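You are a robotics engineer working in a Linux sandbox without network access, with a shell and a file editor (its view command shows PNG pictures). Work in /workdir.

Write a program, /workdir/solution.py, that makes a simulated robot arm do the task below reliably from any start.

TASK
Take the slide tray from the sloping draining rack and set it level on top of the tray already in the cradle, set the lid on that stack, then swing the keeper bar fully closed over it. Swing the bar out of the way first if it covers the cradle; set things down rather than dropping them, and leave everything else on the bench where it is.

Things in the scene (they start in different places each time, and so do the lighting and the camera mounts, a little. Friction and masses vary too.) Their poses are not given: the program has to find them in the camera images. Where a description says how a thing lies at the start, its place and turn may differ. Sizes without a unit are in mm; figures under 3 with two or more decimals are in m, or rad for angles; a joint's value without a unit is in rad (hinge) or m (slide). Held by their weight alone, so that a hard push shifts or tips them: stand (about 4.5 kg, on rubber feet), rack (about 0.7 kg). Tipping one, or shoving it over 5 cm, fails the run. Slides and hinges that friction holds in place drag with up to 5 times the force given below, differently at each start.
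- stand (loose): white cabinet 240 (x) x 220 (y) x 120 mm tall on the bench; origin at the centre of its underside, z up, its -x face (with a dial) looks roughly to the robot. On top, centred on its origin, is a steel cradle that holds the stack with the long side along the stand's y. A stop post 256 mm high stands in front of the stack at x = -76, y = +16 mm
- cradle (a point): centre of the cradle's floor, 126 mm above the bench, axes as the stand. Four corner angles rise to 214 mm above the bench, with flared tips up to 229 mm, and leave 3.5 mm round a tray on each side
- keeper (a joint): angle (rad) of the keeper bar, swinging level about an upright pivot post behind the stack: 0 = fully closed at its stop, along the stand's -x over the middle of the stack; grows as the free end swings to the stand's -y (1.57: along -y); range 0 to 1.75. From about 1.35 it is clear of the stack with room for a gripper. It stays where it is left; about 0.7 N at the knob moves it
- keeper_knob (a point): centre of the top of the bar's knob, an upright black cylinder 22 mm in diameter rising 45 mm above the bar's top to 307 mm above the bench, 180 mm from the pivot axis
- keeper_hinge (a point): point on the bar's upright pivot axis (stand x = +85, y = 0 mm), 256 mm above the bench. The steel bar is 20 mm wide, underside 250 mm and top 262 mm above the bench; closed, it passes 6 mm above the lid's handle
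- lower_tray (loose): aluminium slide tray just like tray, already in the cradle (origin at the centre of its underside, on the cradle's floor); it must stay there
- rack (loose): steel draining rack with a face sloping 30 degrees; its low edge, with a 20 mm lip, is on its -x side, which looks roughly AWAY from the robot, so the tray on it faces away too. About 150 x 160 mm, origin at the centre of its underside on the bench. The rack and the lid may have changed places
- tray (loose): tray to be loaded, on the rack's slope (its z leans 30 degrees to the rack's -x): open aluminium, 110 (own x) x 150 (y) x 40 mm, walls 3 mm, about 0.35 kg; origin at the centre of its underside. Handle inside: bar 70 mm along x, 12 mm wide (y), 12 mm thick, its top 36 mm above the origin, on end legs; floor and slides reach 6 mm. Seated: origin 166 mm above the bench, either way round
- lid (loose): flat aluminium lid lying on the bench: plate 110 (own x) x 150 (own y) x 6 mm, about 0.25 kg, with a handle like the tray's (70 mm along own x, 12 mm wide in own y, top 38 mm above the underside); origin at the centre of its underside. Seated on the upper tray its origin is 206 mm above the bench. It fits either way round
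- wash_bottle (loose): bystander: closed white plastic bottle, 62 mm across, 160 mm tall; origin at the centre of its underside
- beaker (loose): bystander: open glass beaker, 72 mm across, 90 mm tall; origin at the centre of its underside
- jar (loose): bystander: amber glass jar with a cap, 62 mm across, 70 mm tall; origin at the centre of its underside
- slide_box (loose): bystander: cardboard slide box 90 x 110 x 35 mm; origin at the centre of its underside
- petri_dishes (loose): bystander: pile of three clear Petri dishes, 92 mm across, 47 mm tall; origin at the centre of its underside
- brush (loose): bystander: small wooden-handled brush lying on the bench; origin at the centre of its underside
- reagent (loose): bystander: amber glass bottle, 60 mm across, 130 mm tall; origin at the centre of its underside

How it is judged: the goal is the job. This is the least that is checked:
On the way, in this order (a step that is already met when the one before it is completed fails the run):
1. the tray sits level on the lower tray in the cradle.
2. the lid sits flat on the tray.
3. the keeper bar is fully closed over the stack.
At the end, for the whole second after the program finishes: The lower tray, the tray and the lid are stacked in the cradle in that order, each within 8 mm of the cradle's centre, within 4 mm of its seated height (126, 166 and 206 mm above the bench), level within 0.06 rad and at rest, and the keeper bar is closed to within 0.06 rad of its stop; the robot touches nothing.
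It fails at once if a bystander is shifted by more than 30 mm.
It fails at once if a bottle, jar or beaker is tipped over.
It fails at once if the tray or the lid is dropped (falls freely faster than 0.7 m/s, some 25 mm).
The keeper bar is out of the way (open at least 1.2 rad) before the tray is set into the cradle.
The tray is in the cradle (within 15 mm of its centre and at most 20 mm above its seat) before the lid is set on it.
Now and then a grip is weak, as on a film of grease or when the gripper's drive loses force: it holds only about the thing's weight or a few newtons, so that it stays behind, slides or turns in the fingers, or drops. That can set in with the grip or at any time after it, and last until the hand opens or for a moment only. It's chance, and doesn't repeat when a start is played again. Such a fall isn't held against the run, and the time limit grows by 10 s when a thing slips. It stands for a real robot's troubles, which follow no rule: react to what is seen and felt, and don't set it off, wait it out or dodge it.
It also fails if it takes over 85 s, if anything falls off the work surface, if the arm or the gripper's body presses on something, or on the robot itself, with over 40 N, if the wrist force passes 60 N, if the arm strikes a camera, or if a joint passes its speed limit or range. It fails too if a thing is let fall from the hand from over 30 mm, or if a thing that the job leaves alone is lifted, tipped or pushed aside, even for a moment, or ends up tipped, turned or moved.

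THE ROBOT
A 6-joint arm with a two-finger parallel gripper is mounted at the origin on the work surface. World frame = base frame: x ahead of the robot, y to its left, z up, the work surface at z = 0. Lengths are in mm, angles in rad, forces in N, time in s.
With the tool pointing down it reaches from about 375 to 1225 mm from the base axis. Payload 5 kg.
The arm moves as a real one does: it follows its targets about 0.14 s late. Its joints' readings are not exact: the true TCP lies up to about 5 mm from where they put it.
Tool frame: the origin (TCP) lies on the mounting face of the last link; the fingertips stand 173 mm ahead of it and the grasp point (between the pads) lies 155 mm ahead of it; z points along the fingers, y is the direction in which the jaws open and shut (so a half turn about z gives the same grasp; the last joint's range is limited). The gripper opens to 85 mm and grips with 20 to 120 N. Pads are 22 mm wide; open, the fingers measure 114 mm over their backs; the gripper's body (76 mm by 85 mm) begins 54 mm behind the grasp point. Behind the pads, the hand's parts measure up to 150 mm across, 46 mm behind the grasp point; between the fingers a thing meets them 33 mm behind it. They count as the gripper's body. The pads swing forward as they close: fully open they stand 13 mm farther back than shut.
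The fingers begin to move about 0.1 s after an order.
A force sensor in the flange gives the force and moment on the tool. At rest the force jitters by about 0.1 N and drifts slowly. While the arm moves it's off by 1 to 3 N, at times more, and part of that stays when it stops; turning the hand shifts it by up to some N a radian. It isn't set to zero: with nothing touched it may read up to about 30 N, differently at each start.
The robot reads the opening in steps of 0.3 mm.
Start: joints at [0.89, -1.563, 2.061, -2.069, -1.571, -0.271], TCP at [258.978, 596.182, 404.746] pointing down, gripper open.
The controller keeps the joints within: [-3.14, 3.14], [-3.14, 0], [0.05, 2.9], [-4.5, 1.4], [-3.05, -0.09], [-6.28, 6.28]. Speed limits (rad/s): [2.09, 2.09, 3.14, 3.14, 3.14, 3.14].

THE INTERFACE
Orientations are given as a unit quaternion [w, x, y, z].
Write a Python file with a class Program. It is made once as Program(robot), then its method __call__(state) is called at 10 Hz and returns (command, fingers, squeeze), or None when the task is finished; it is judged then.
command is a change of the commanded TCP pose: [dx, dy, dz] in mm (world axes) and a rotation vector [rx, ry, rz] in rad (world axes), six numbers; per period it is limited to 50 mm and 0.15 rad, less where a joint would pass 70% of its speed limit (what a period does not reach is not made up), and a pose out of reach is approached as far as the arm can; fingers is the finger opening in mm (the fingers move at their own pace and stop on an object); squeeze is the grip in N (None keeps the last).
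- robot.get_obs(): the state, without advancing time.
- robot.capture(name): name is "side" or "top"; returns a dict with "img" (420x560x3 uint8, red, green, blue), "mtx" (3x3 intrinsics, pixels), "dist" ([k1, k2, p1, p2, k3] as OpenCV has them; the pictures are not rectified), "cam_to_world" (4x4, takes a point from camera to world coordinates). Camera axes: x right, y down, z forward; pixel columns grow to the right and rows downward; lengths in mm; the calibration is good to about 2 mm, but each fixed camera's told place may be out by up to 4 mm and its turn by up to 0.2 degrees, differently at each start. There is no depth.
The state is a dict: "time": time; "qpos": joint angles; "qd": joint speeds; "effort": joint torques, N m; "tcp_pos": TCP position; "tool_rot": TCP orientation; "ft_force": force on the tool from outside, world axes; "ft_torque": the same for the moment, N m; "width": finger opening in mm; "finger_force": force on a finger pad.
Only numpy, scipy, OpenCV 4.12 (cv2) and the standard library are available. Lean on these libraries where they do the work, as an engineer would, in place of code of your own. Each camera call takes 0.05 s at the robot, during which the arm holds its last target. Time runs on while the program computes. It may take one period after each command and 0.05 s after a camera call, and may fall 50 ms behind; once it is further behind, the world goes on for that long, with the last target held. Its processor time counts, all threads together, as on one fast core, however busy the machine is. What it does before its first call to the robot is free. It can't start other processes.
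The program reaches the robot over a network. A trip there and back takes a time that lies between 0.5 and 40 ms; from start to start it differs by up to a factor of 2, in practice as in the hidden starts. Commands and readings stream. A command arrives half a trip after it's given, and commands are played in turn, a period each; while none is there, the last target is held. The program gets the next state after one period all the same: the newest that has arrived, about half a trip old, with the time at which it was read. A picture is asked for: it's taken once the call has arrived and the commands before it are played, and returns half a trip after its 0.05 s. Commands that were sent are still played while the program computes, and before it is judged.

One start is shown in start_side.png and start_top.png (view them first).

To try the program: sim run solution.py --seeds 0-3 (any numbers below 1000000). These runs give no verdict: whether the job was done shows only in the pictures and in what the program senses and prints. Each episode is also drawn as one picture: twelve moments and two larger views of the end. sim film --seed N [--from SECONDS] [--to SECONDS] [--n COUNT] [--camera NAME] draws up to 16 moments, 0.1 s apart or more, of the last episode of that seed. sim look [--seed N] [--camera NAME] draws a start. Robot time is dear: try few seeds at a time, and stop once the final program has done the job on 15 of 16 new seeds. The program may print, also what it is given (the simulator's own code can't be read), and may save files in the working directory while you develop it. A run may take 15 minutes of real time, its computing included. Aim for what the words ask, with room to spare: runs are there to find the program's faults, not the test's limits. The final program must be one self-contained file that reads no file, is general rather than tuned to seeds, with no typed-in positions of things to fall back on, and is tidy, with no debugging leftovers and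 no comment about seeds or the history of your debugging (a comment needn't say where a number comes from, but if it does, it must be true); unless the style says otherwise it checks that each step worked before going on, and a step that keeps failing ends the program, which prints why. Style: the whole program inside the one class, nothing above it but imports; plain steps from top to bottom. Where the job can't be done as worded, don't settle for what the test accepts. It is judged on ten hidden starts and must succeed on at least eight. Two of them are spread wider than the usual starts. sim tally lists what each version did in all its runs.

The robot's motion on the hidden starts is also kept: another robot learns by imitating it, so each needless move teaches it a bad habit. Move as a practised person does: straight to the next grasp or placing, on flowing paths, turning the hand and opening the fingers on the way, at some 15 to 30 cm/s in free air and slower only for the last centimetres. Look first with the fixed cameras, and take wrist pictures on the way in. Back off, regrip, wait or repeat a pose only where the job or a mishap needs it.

View /workdir/start_side.png

View /workdir/start_top.png

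```bash
cd /workdir; ls -la; sim --help; sim run --help; sim look --help; sim film --help; nproc; python3 -V
```

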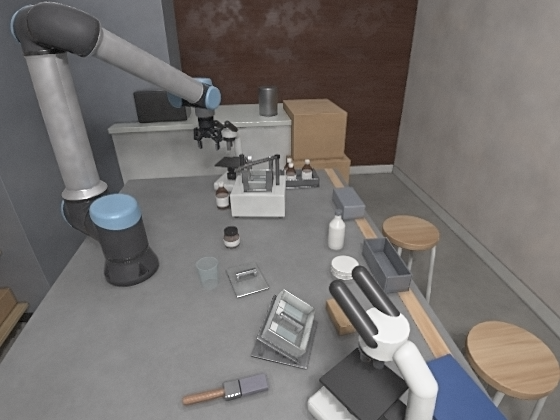

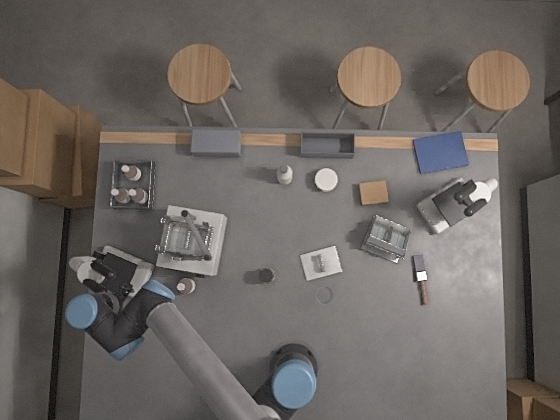

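```text
total 616
drwxr-xr-x  3 agent agent   4096 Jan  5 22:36 .
drwxr-xr-x 23 root  root    4096 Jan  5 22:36 ..
drwxr-xr-x  2 agent agent   4096 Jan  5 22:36 pics
-rw-r--r--  1 agent agent 305971 Jan  1  1970 start_side.png
-rw-r--r--  1 agent agent 309699 Jan  1  1970 start_top.png
usage: sim [-h] {run,look,film,tally} ...

positional arguments:
  {run,look,film,tally}

options:
  -h, --help            show this help message and exit
usage: sim run [-h] [--seeds SEEDS] [--film] program

positional arguments:
  program

options:
  -h, --help     show this help message and exit
  --seeds SEEDS
  --film
usage: sim look [-h] [--seed SEED] [--camera CAMERA]

options:
  -h, --help       show this help message and exit
  --seed SEED
  --camera CAMERA
usage: sim film [-h] [--seed SEED] [--from START] [--to STOP] [--n N]
                [--camera CAMERA]

options:
  -h, --help       show this help message and exit
  --seed SEED
  --from START
  --to STOP
  --n N
  --camera CAMERA
4
Python 3.13.15
```

```bash
cd /workdir; mkdir -p data; cat > grab.py <<'E'
import numpy as np, pickle, time, os
class Program:
    def __init__(s, robot):
        s.r=robot
    def __call__(s, st):
        d={'st':st}
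        for n in ('top','side'):
            d[n]=s.r.capture(n)
            d[n+'2']=s.r.capture(n)
        k=int(abs(d['top']['cam_to_world'][0][3])*1000)
        pickle.dump(d,open(f'/workdir/data/g_{k}.pkl','wb'))
        print(k, st)
        for n in ('top','side'): print({a:b for a,b in d[n].items() if a!='img'})
        return None
E
time sim run grab.py --seeds 0-1; ls data pics; sim look --seed 2; sim tally
```

```text
seed 0: ran (1.56 s)
  peaks (forces smoothed over 0.04 s; joint_speed as a share of its limit): {'wrist_N': 0.04, 'joint_speed': 0.0}
  printed:
    369194 {'time': 0.0, 'qpos': array([ 0.88999803, -1.56330086,  2.06120348, -2.06879925, -1.57080094,
           -0.27100516]), 'qd': array([ 0.00126932, -0.00049514, -0.00174248, -0.00106307, -0.00168076,
           -0.00013857]), 'effort': array([ 5.25719717e-03, -4.20085057e+01, -4.13442396e+01, -4.11686166e+00,
           -1.21496079e-02,  2.66315497e-03]), 'tcp_pos': array([258.97868967, 596.18061549, 404.74443543]), 'tool_rot': array([-1.30815317e-05,  8.36187660e-01,  5.48443429e-01,  4.84744850e-05]), 'ft_force': array([  8.2394427 ,  15.71451938, -26.31405642]), 'ft_torque': array([ 0.37969173, -0.47530655, -0.16447801]), 'finger_force': 0.0, 'width': 85.5}
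    {'mtx': array([[419.55679892,   0.        , 286.89317393],
           [  0.        , 419.55679892, 216.7290104 ],
           [  0.        ,   0.        ,   1.        ]]), 'dist': array([-0.03722982,  0.        ,  0.        ,  0.        ,  0.        ]), 'cam_to_world': array([[-5.90940160e-03, -9.91743628e-01,  1.28100181e-01,
             3.69194074e+02],
           [-9.99981919e-01,  5.71800146e-03, -1.86184941e-03,
             1.99581645e+01],
           [ 1.11400027e-03, -1.28108867e-01, -9.91759486e-01,
             1.69707148e+03],
           [ 0.00000000e+00,  0.00000000e+00,  0.00000000e+00,
             1.00000000e+00]])}
    {'mtx': array([[325.32751362,   0.        , 282.45181302],
           [  0.        , 325.32751362, 208.92275198],
           [  0.        ,   0.        ,   1.        ]]), 'dist': array([-0.0709346,  0.       ,  0.       ,  0.       ,  0.       ]), 'cam_to_world': array([[ 9.91872214e-01, -5.24339599e-02,  1.15931839e-01,
             4.35579048e+02],
           [-1.26866454e-01, -4.77131104e-01,  8.69626824e-01,
            -9.73389631e+02],
           [ 9.71670852e-03, -8.77266544e-01, -4.79905195e-01,
             7.37047737e+02],
           [ 0.00000000e+00,  0.00000000e+00,  0.00000000e+00,
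             1.00000000e+00]])}
seed 1: ran (1.56 s)
  peaks (forces smoothed over 0.04 s; joint_speed as a share of its limit): {'wrist_N': 0.04, 'joint_speed': 0.0}
  printed:
    354161 {'time': 0.0, 'qpos': array([ 0.89000038, -1.5632987 ,  2.06120019, -2.0688016 , -1.57080027,
           -0.27099893]), 'qd': array([-0.00024357,  0.00057135, -0.0014198 , -0.00024359,  0.00252915,
            0.00177035]), 'effort': array([ 6.70889874e-03, -4.20172842e+01, -4.13409263e+01, -4.11586749e+00,
           -4.75205984e-03,  6.21942678e-03]), 'tcp_pos': array([258.97850584, 596.182856  , 404.74540726]), 'tool_rot': array([-1.39273826e-05,  8.36188722e-01,  5.48441809e-01,  5.00263820e-05]), 'ft_force': array([  2.30653238, -15.06787284,  -6.78777626]), 'ft_torque': array([-0.15934302,  0.06437389, -0.19012595]), 'finger_force': 0.0, 'width': 85.5}
    {'mtx': array([[419.55679892,   0.        , 286.89317393],
           [  0.        , 419.55679892, 216.7290104 ],
           [  0.        ,   0.        ,   1.        ]]), 'dist': array([-0.03722982,  0.        ,  0.        ,  0.        ,  0.        ]), 'cam_to_world': array([[-2.00893765e-02, -9.90709787e-01,  1.34501061e-01,
             3.54161604e+02],
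           [-9.99792908e-01,  2.03438872e-02,  5.18003619e-04,
             2.97757441e+01],
           [-3.24946567e-03, -1.34462801e-01, -9.90913314e-01,
             1.71971887e+03],
           [ 0.00000000e+00,  0.00000000e+00,  0.00000000e+00,
             1.00000000e+00]])}
    {'mtx': array([[325.32751362,   0.        , 282.45181302],
           [  0.        , 325.32751362, 208.92275198],
           [  0.        ,   0.        ,   1.        ]]), 'dist': array([-0.0709346,  0.       ,  0.       ,  0.       ,  0.       ]), 'cam_to_world': array([[ 9.89470705e-01, -9.05797703e-02,  1.12885025e-01,
             4.35089949e+02],
           [-1.42790618e-01, -4.83577051e-01,  8.63576329e-01,
            -9.58852824e+02],
           [-2.36339378e-02, -8.70602401e-01, -4.91419267e-01,
             7.51225733e+02],
           [ 0.00000000e+00,  0.00000000e+00,  0.00000000e+00,
             1.00000000e+00]])}
2 run
data:
g_354161.pkl
g_369194.pkl

pics:
picture: /workdir/pics/look_1.png
version 1, grab.py: 2 runs, on seeds 0-1; peak wrist force 0 N, highest fall 0 mm, largest shift of a thing to be left alone 0 mm
The program as it stands hasn't run.

real	0m2.792s
user	0m0.016s
sys	0m0.008s
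```

```bash
cd /workdir; cat > grab.py <<'E'
import numpy as np, pickle
class Program:
    def __init__(s, robot):
        s.r=robot
    def __call__(s, st):
        d={'st':st}
        for n in ('top','side'):
            d[n]=s.r.capture(n)
            d[n+'2']=s.r.capture(n)
        k=int(abs(d['top']['cam_to_world'][0][3])*1000)
        pickle.dump(d,open(f'/workdir/data/g_{k}.pkl','wb'))
        print('KEY',k)
        return None
E
mv data/g_369194.pkl data/s0.pkl; mv data/g_354161.pkl data/s1.pkl
sim run grab.py --seeds 2-15 | awk '/^seed/{s=$2; sub(":","",s)} /KEY/{print "mv data/g_"$2".pkl data/s"s".pkl"}' | sh; ls data
cat > m.py <<'E'
import pickle,cv2,numpy as np
D=[pickle.load(open(f'data/s{i}.pkl','rb')) for i in range(16)]
for n in('top','side'):
  for h in (0,1):
    ims=[cv2.resize(d[n]['img'][110:370,60:520] if n=='top' else d[n]['img'][120:420,40:500],None,fx=1.6,fy=1.6,interpolation=cv2.INTER_CUBIC) for d in D[8*h:8*h+8]]
    cv2.imwrite(f'pics/{n}{h}.png',np.vstack([np.hstack(ims[i:i+2]) for i in range(0,8,2)])[...,::-1])
print((D[0]['top']['img'].astype(float)-D[0]['top2']['img']).std())
E
python3 m.py
```

View /workdir/pics/look_1.png

View /workdir/pics/top0.png

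View /workdir/pics/side0.png

```text
s0.pkl
s1.pkl
s10.pkl
s11.pkl
s12.pkl
s13.pkl
s14.pkl
s15.pkl
s2.pkl
s3.pkl
s4.pkl
s5.pkl
s6.pkl
s7.pkl
s8.pkl
s9.pkl
2.867227378417335
```

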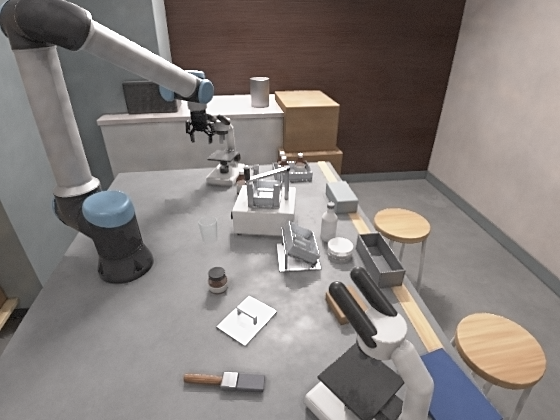

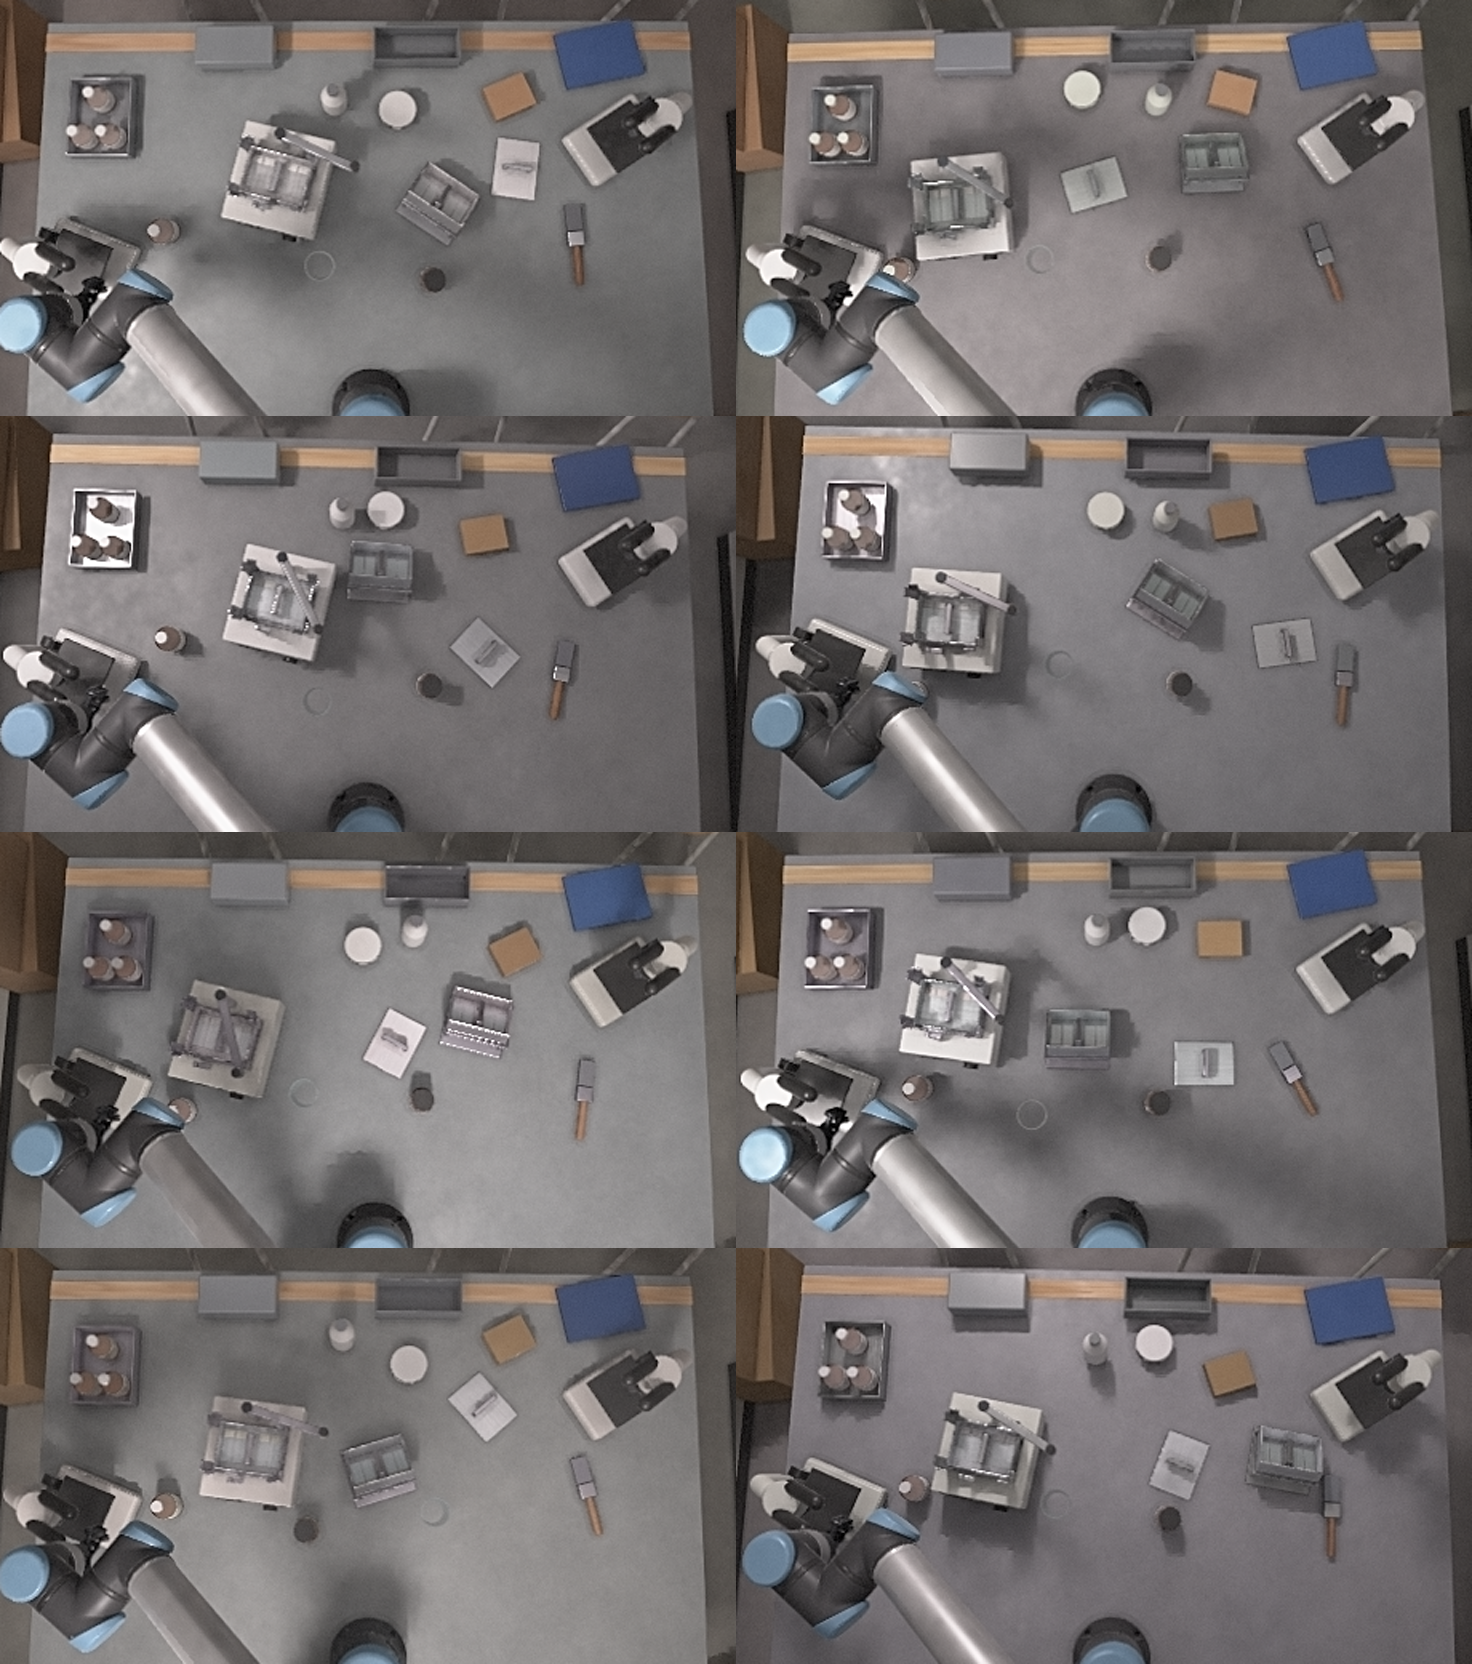

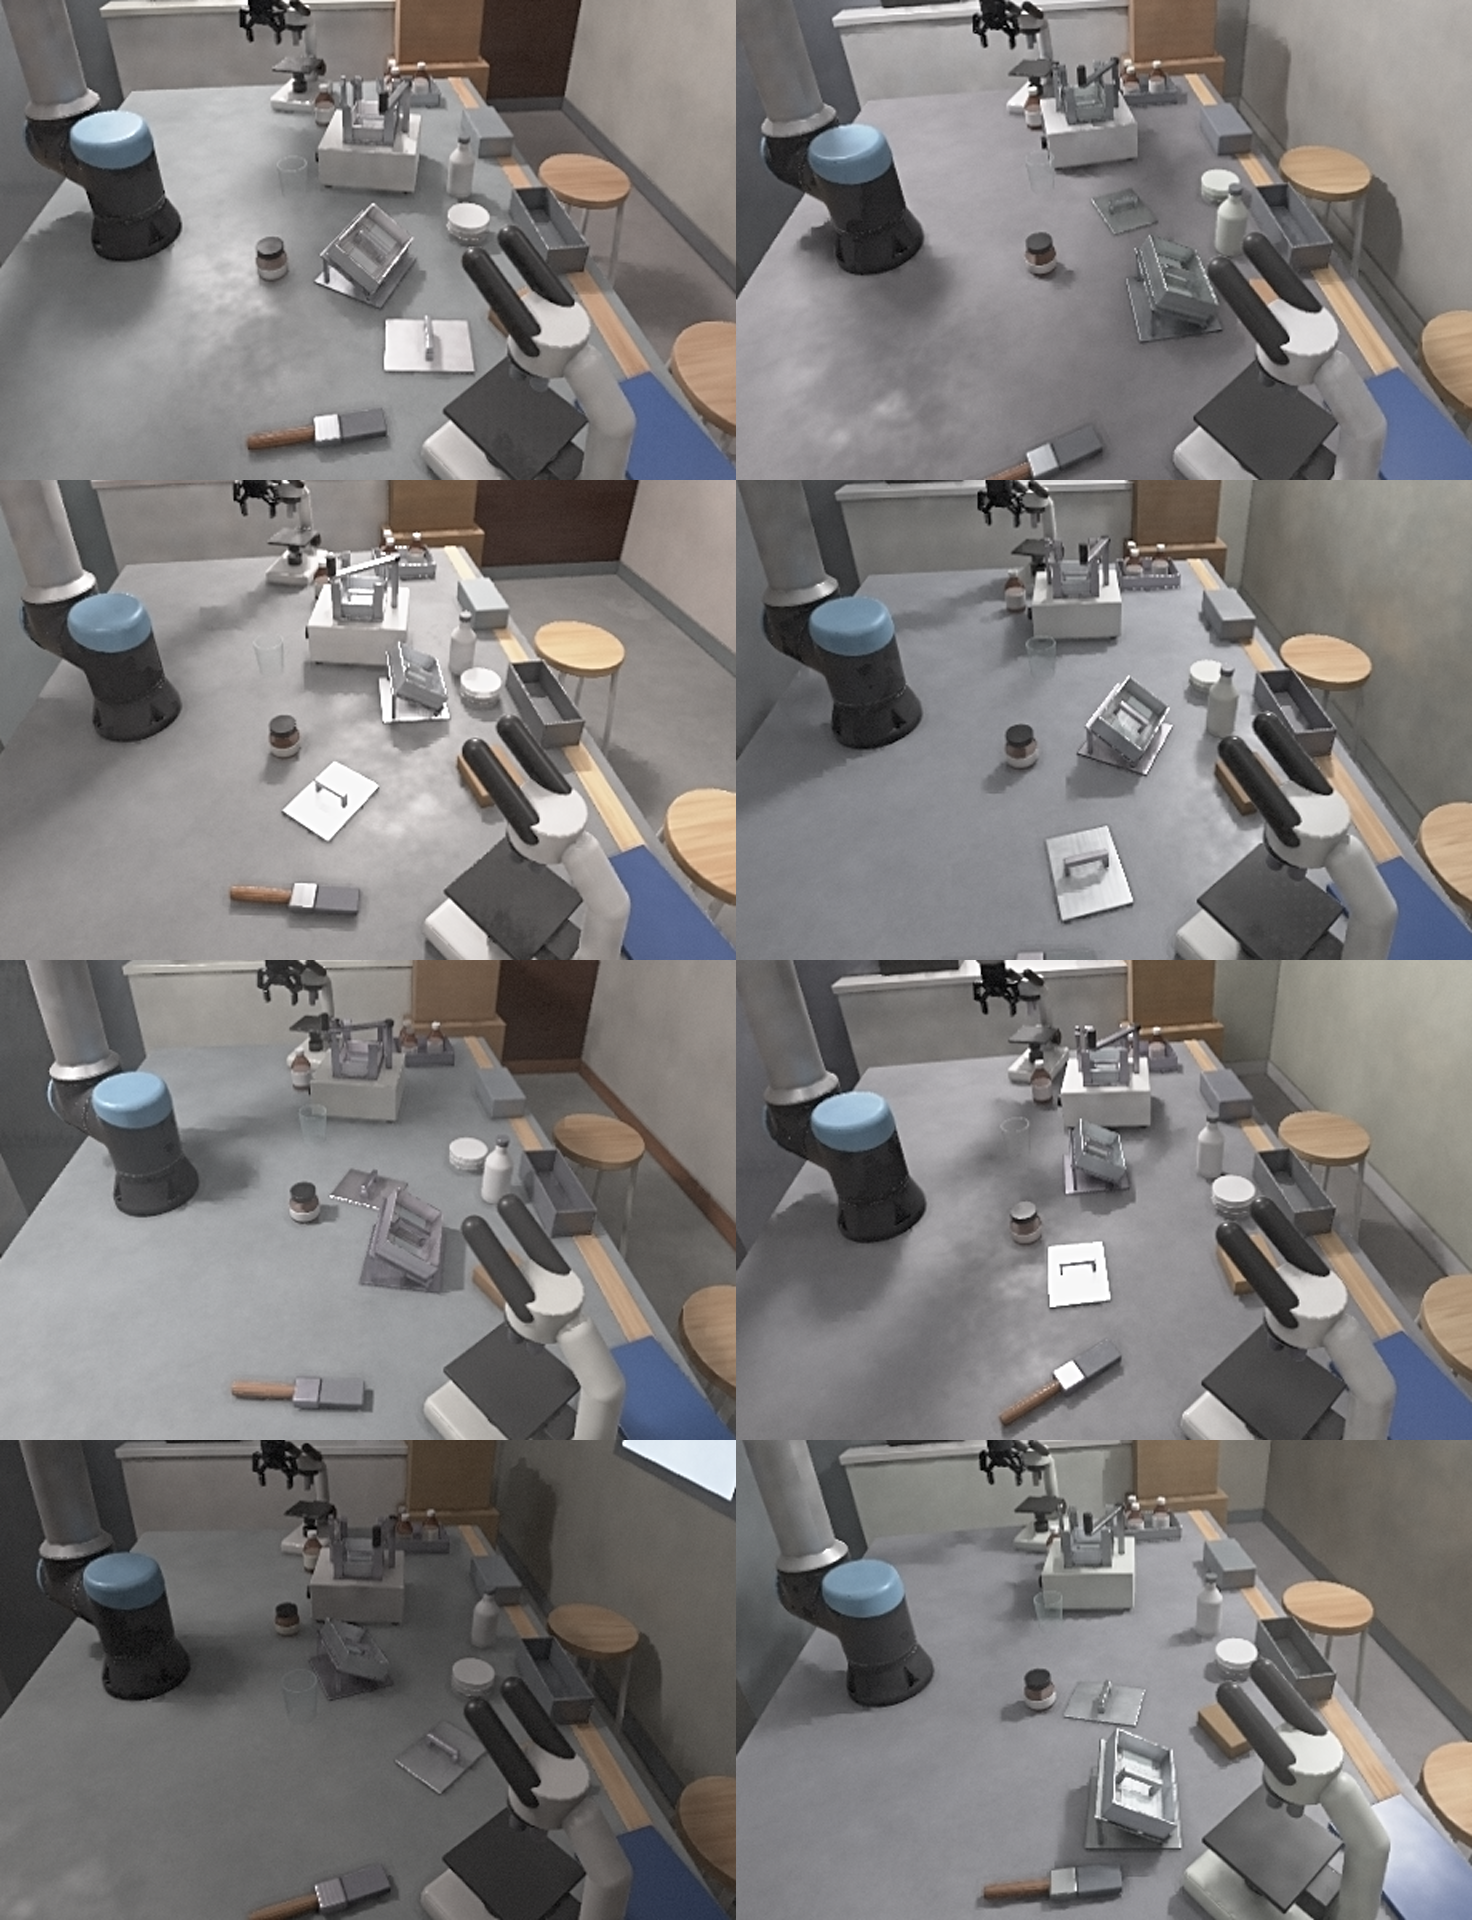

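```bash
cd /workdir; cat > z.py <<'E'
import pickle,cv2,numpy as np
D=[pickle.load(open(f'data/s{i}.pkl','rb')) for i in range(16)]
def crop(i,n,x,y,r=50):
    im=((D[i][n]['img'].astype(float)+D[i][n+'2']['img'])/2).astype(np.uint8)
    return cv2.resize(im[y-r:y+r,x-r:x+r],(600,600),interpolation=cv2.INTER_CUBIC)
a=[crop(0,'top',236,222),crop(5,'top',196,222),crop(3,'top',196,238)]
b=[crop(0,'side',270,205),crop(5,'side',270,190),crop(2,'side',265,200)]
c=[crop(0,'side',268,280),crop(7,'side',288,338),crop(3,'side',285,272)]
cv2.imwrite('pics/z.png',np.vstack([np.hstack(k) for k in (a,b,c)])[...,::-1])
a=[crop(0,'top',335,236,35),crop(7,'top',403,240,35),crop(3,'top',330,223,35)]
b=[crop(1,'top',283,225,35),crop(3,'side',260,365),crop(2,'side',298,247,40)]
cv2.imwrite('pics/z2.png',np.vstack([np.hstack(k) for k in (a,b)])[...,::-1])
E
python3 z.py
```

View /workdir/pics/z.png

View /workdir/pics/z2.png

View /workdir/pics/top1.png

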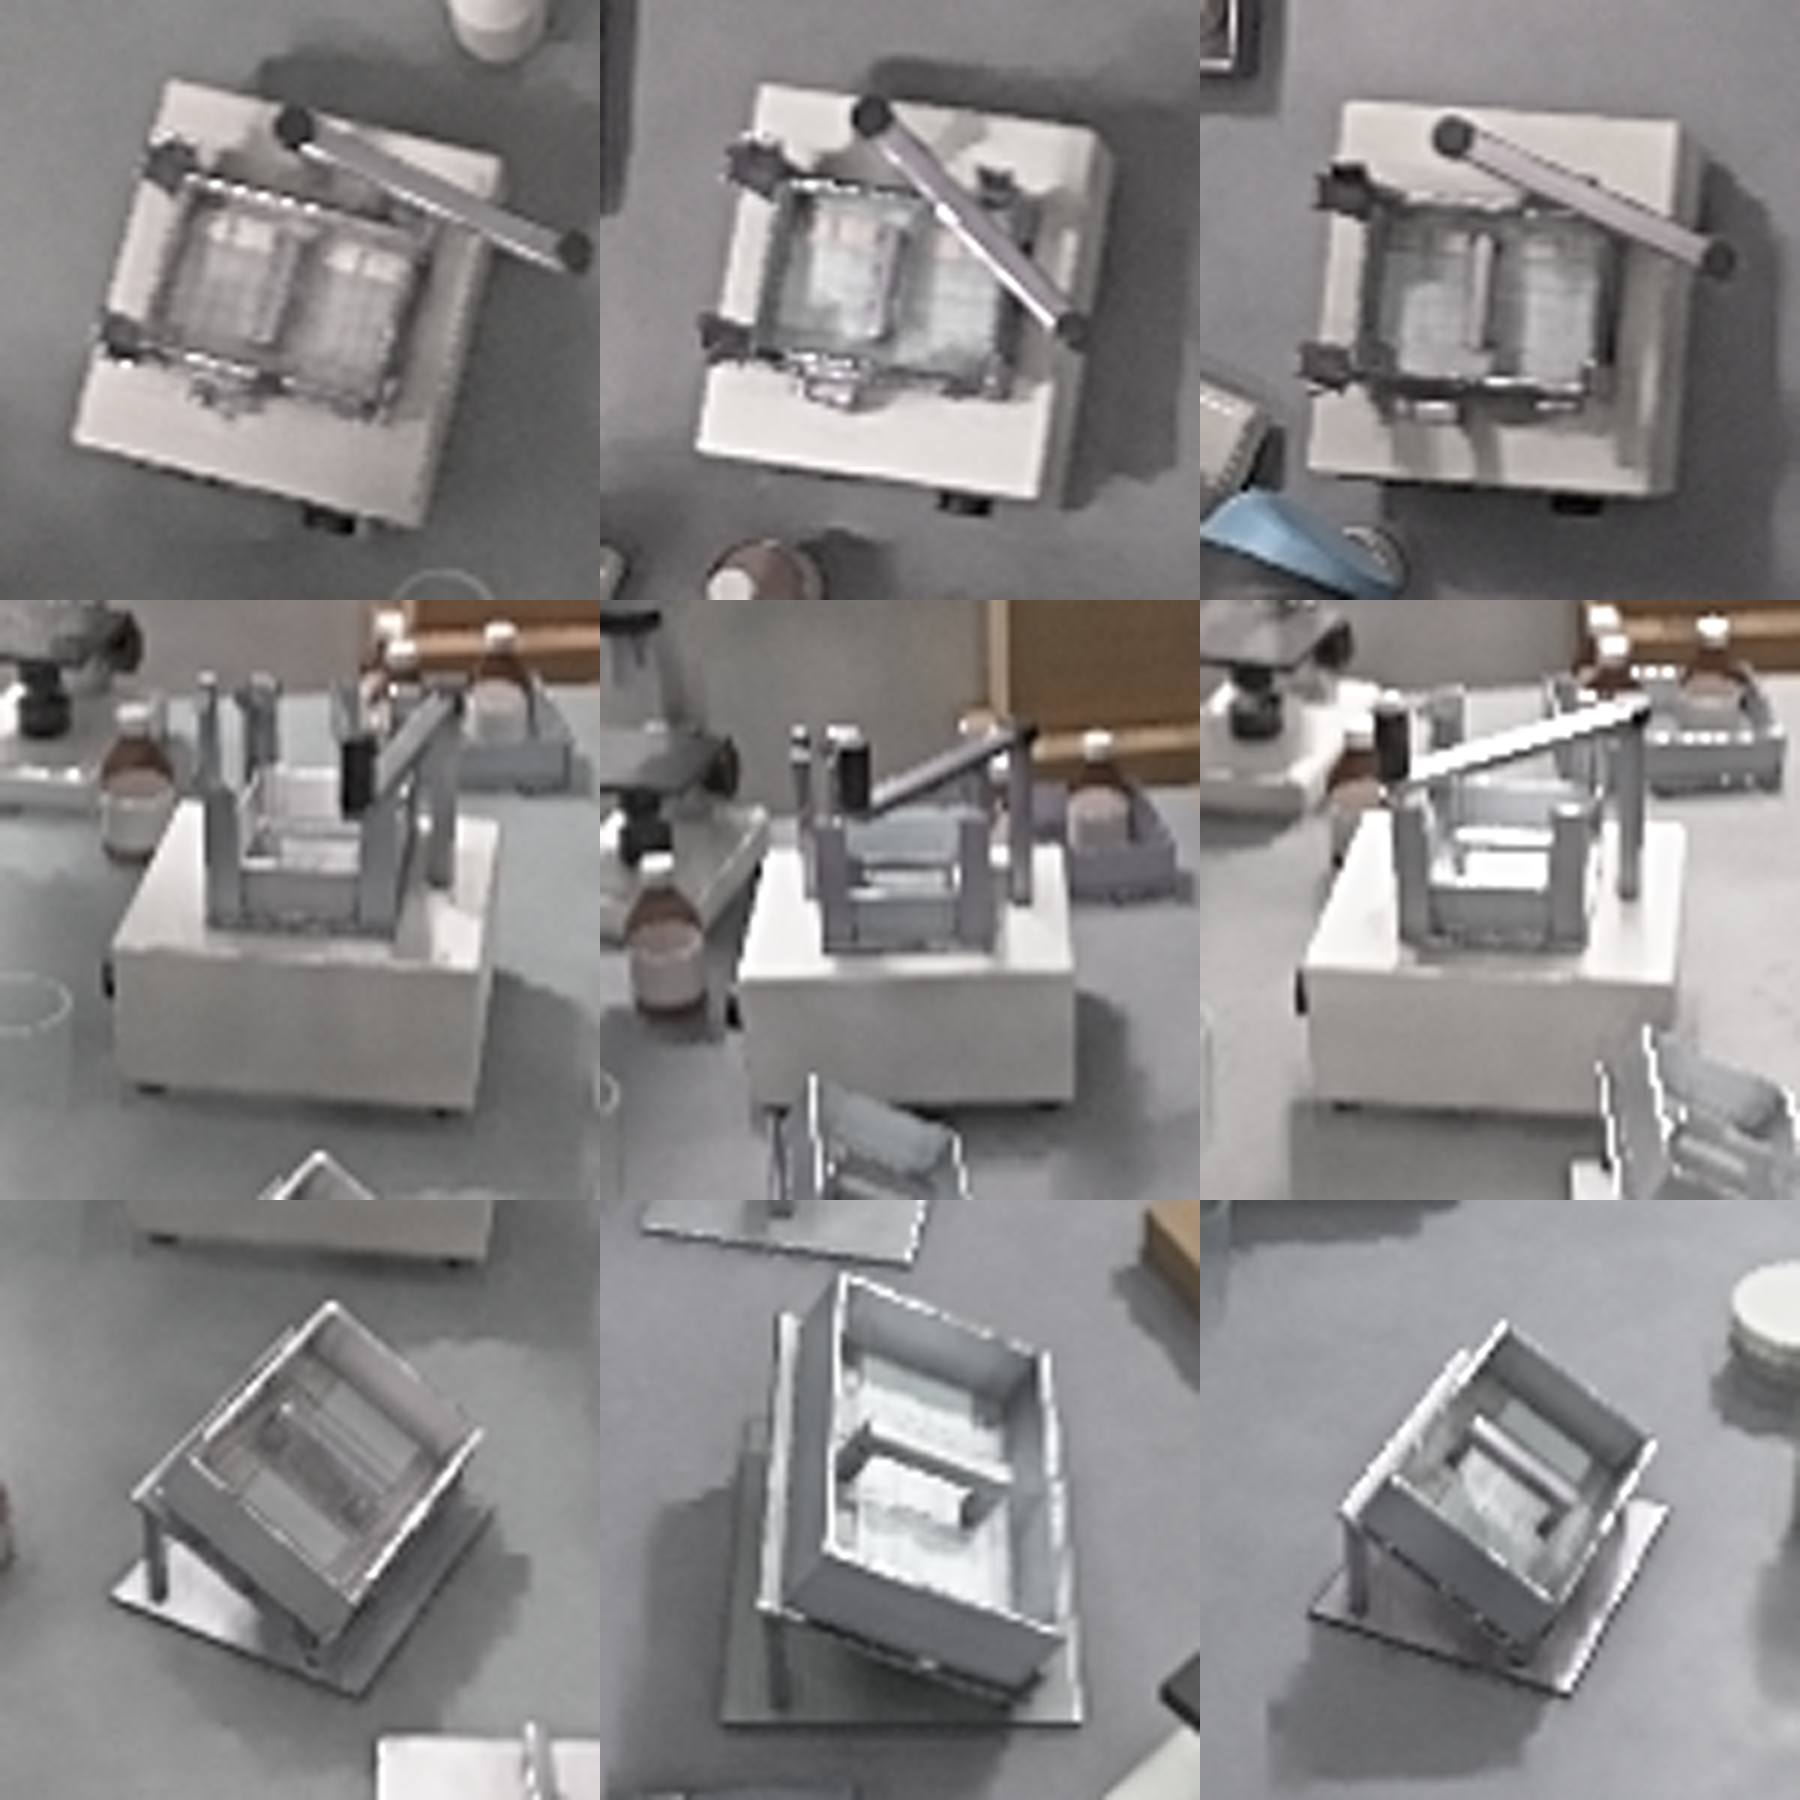

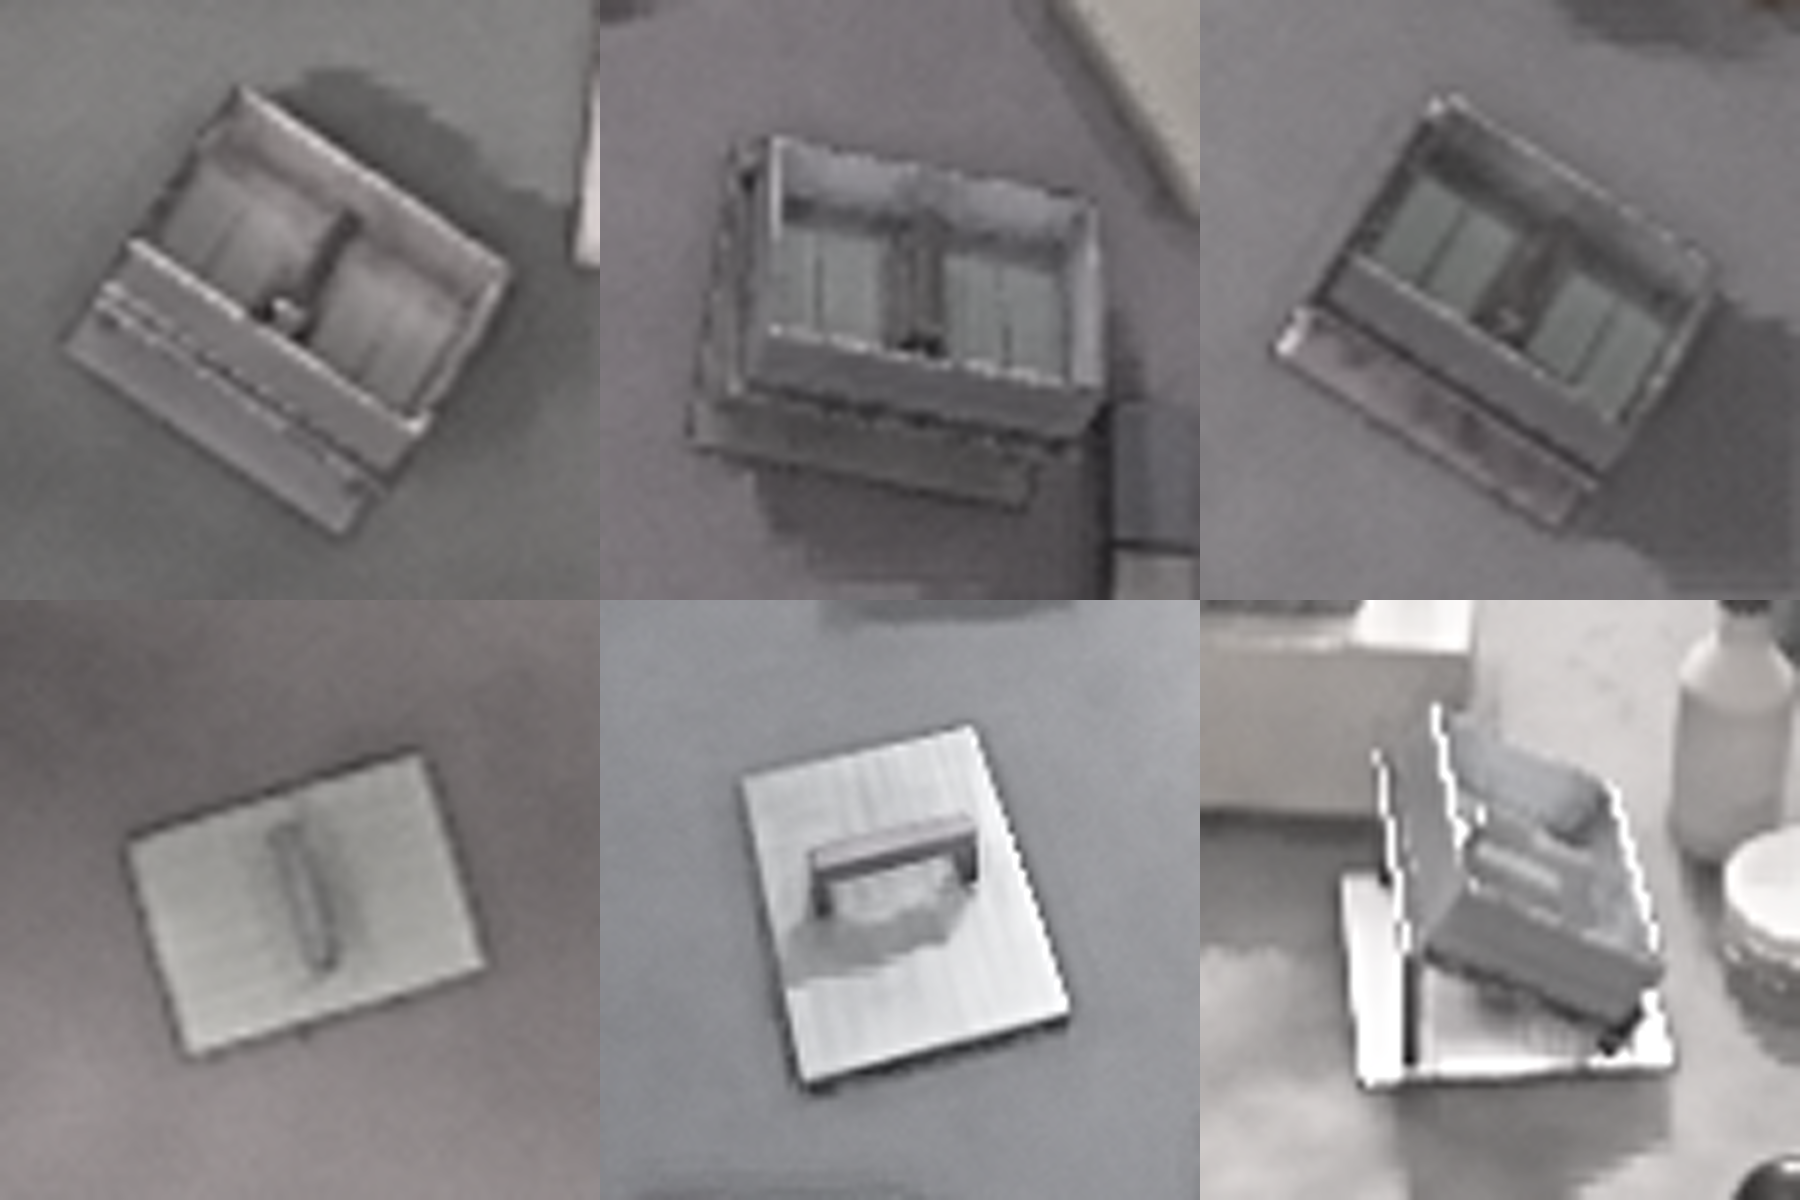

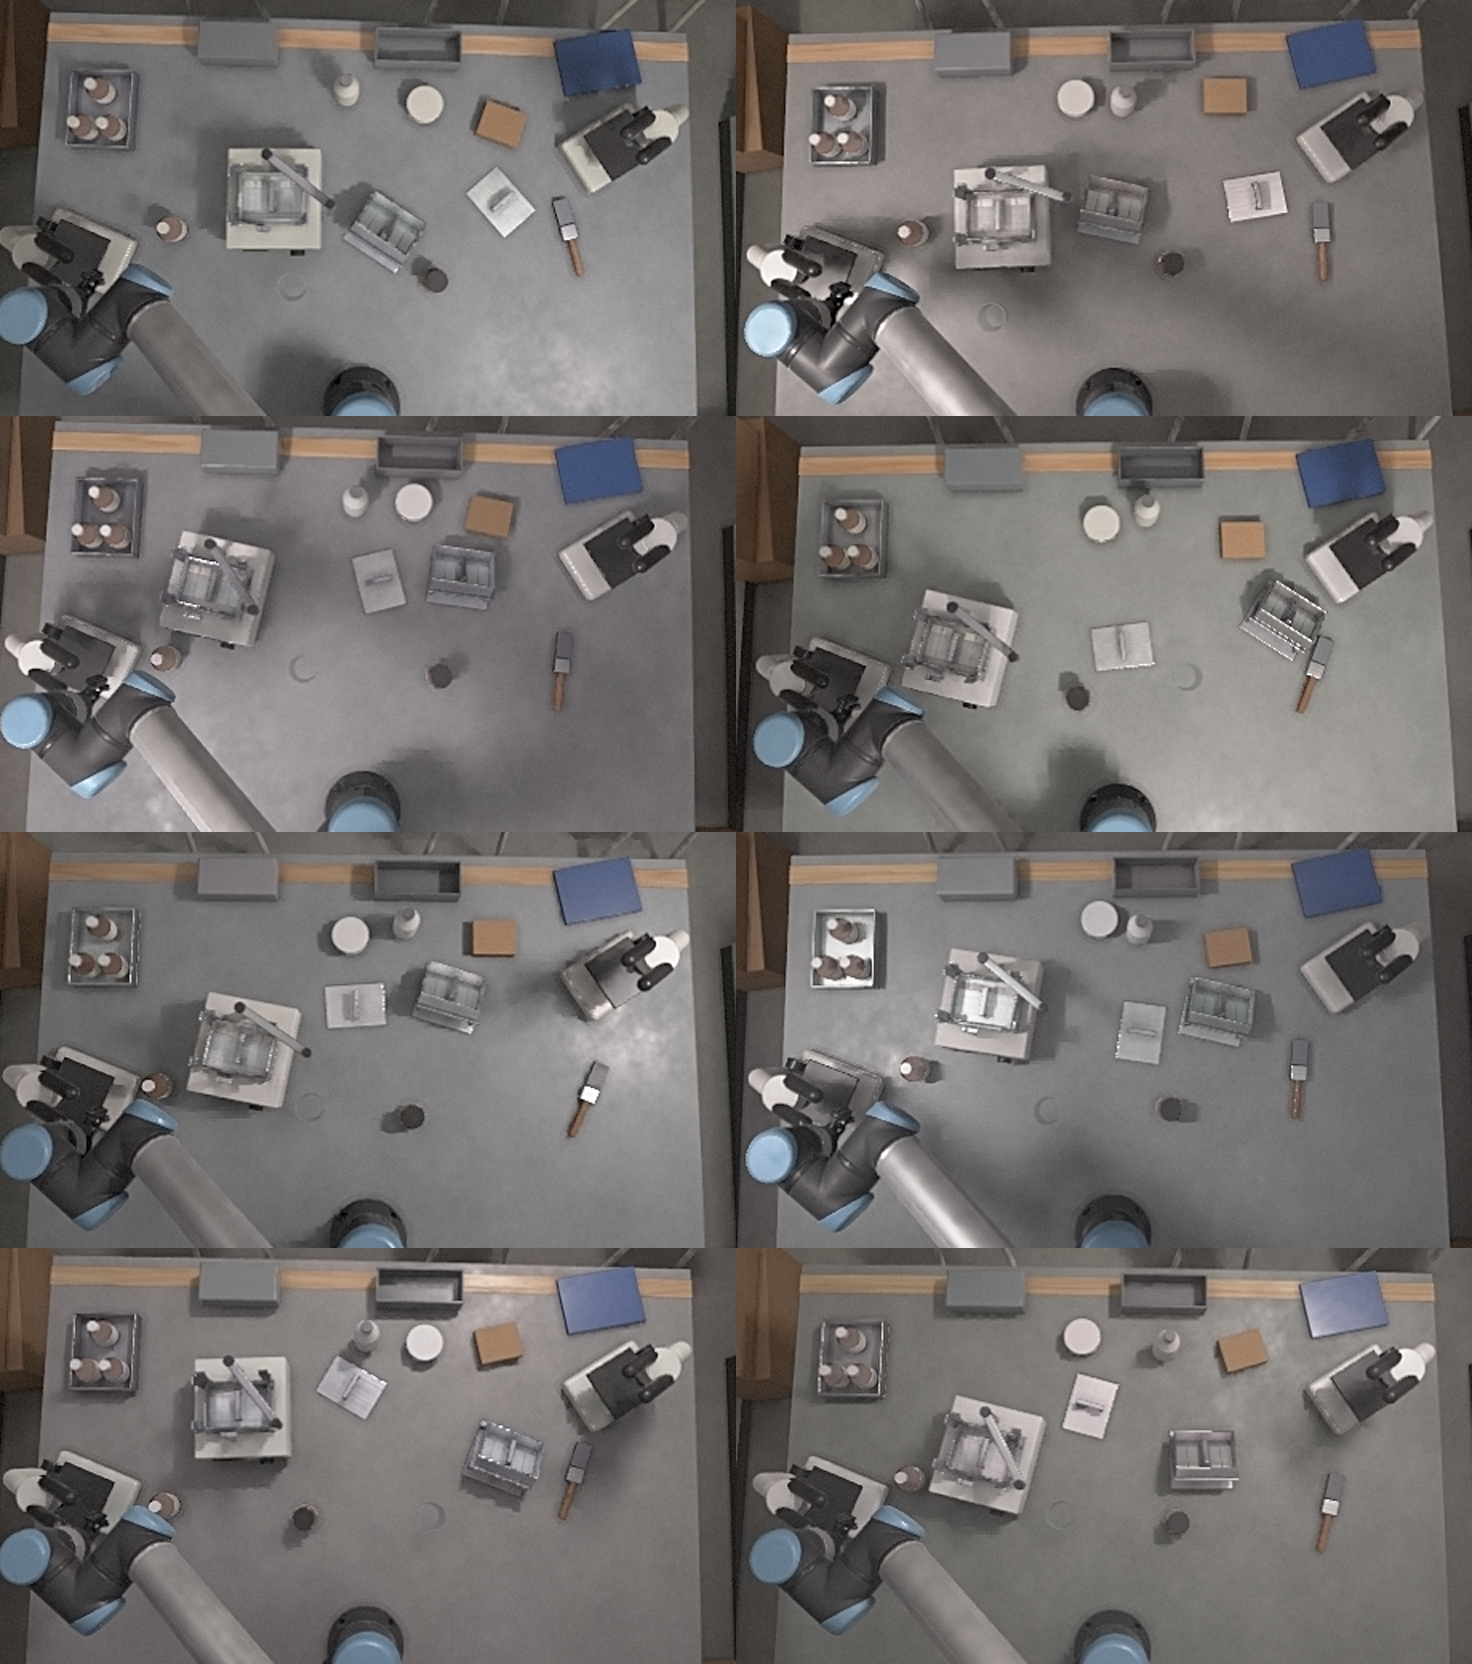

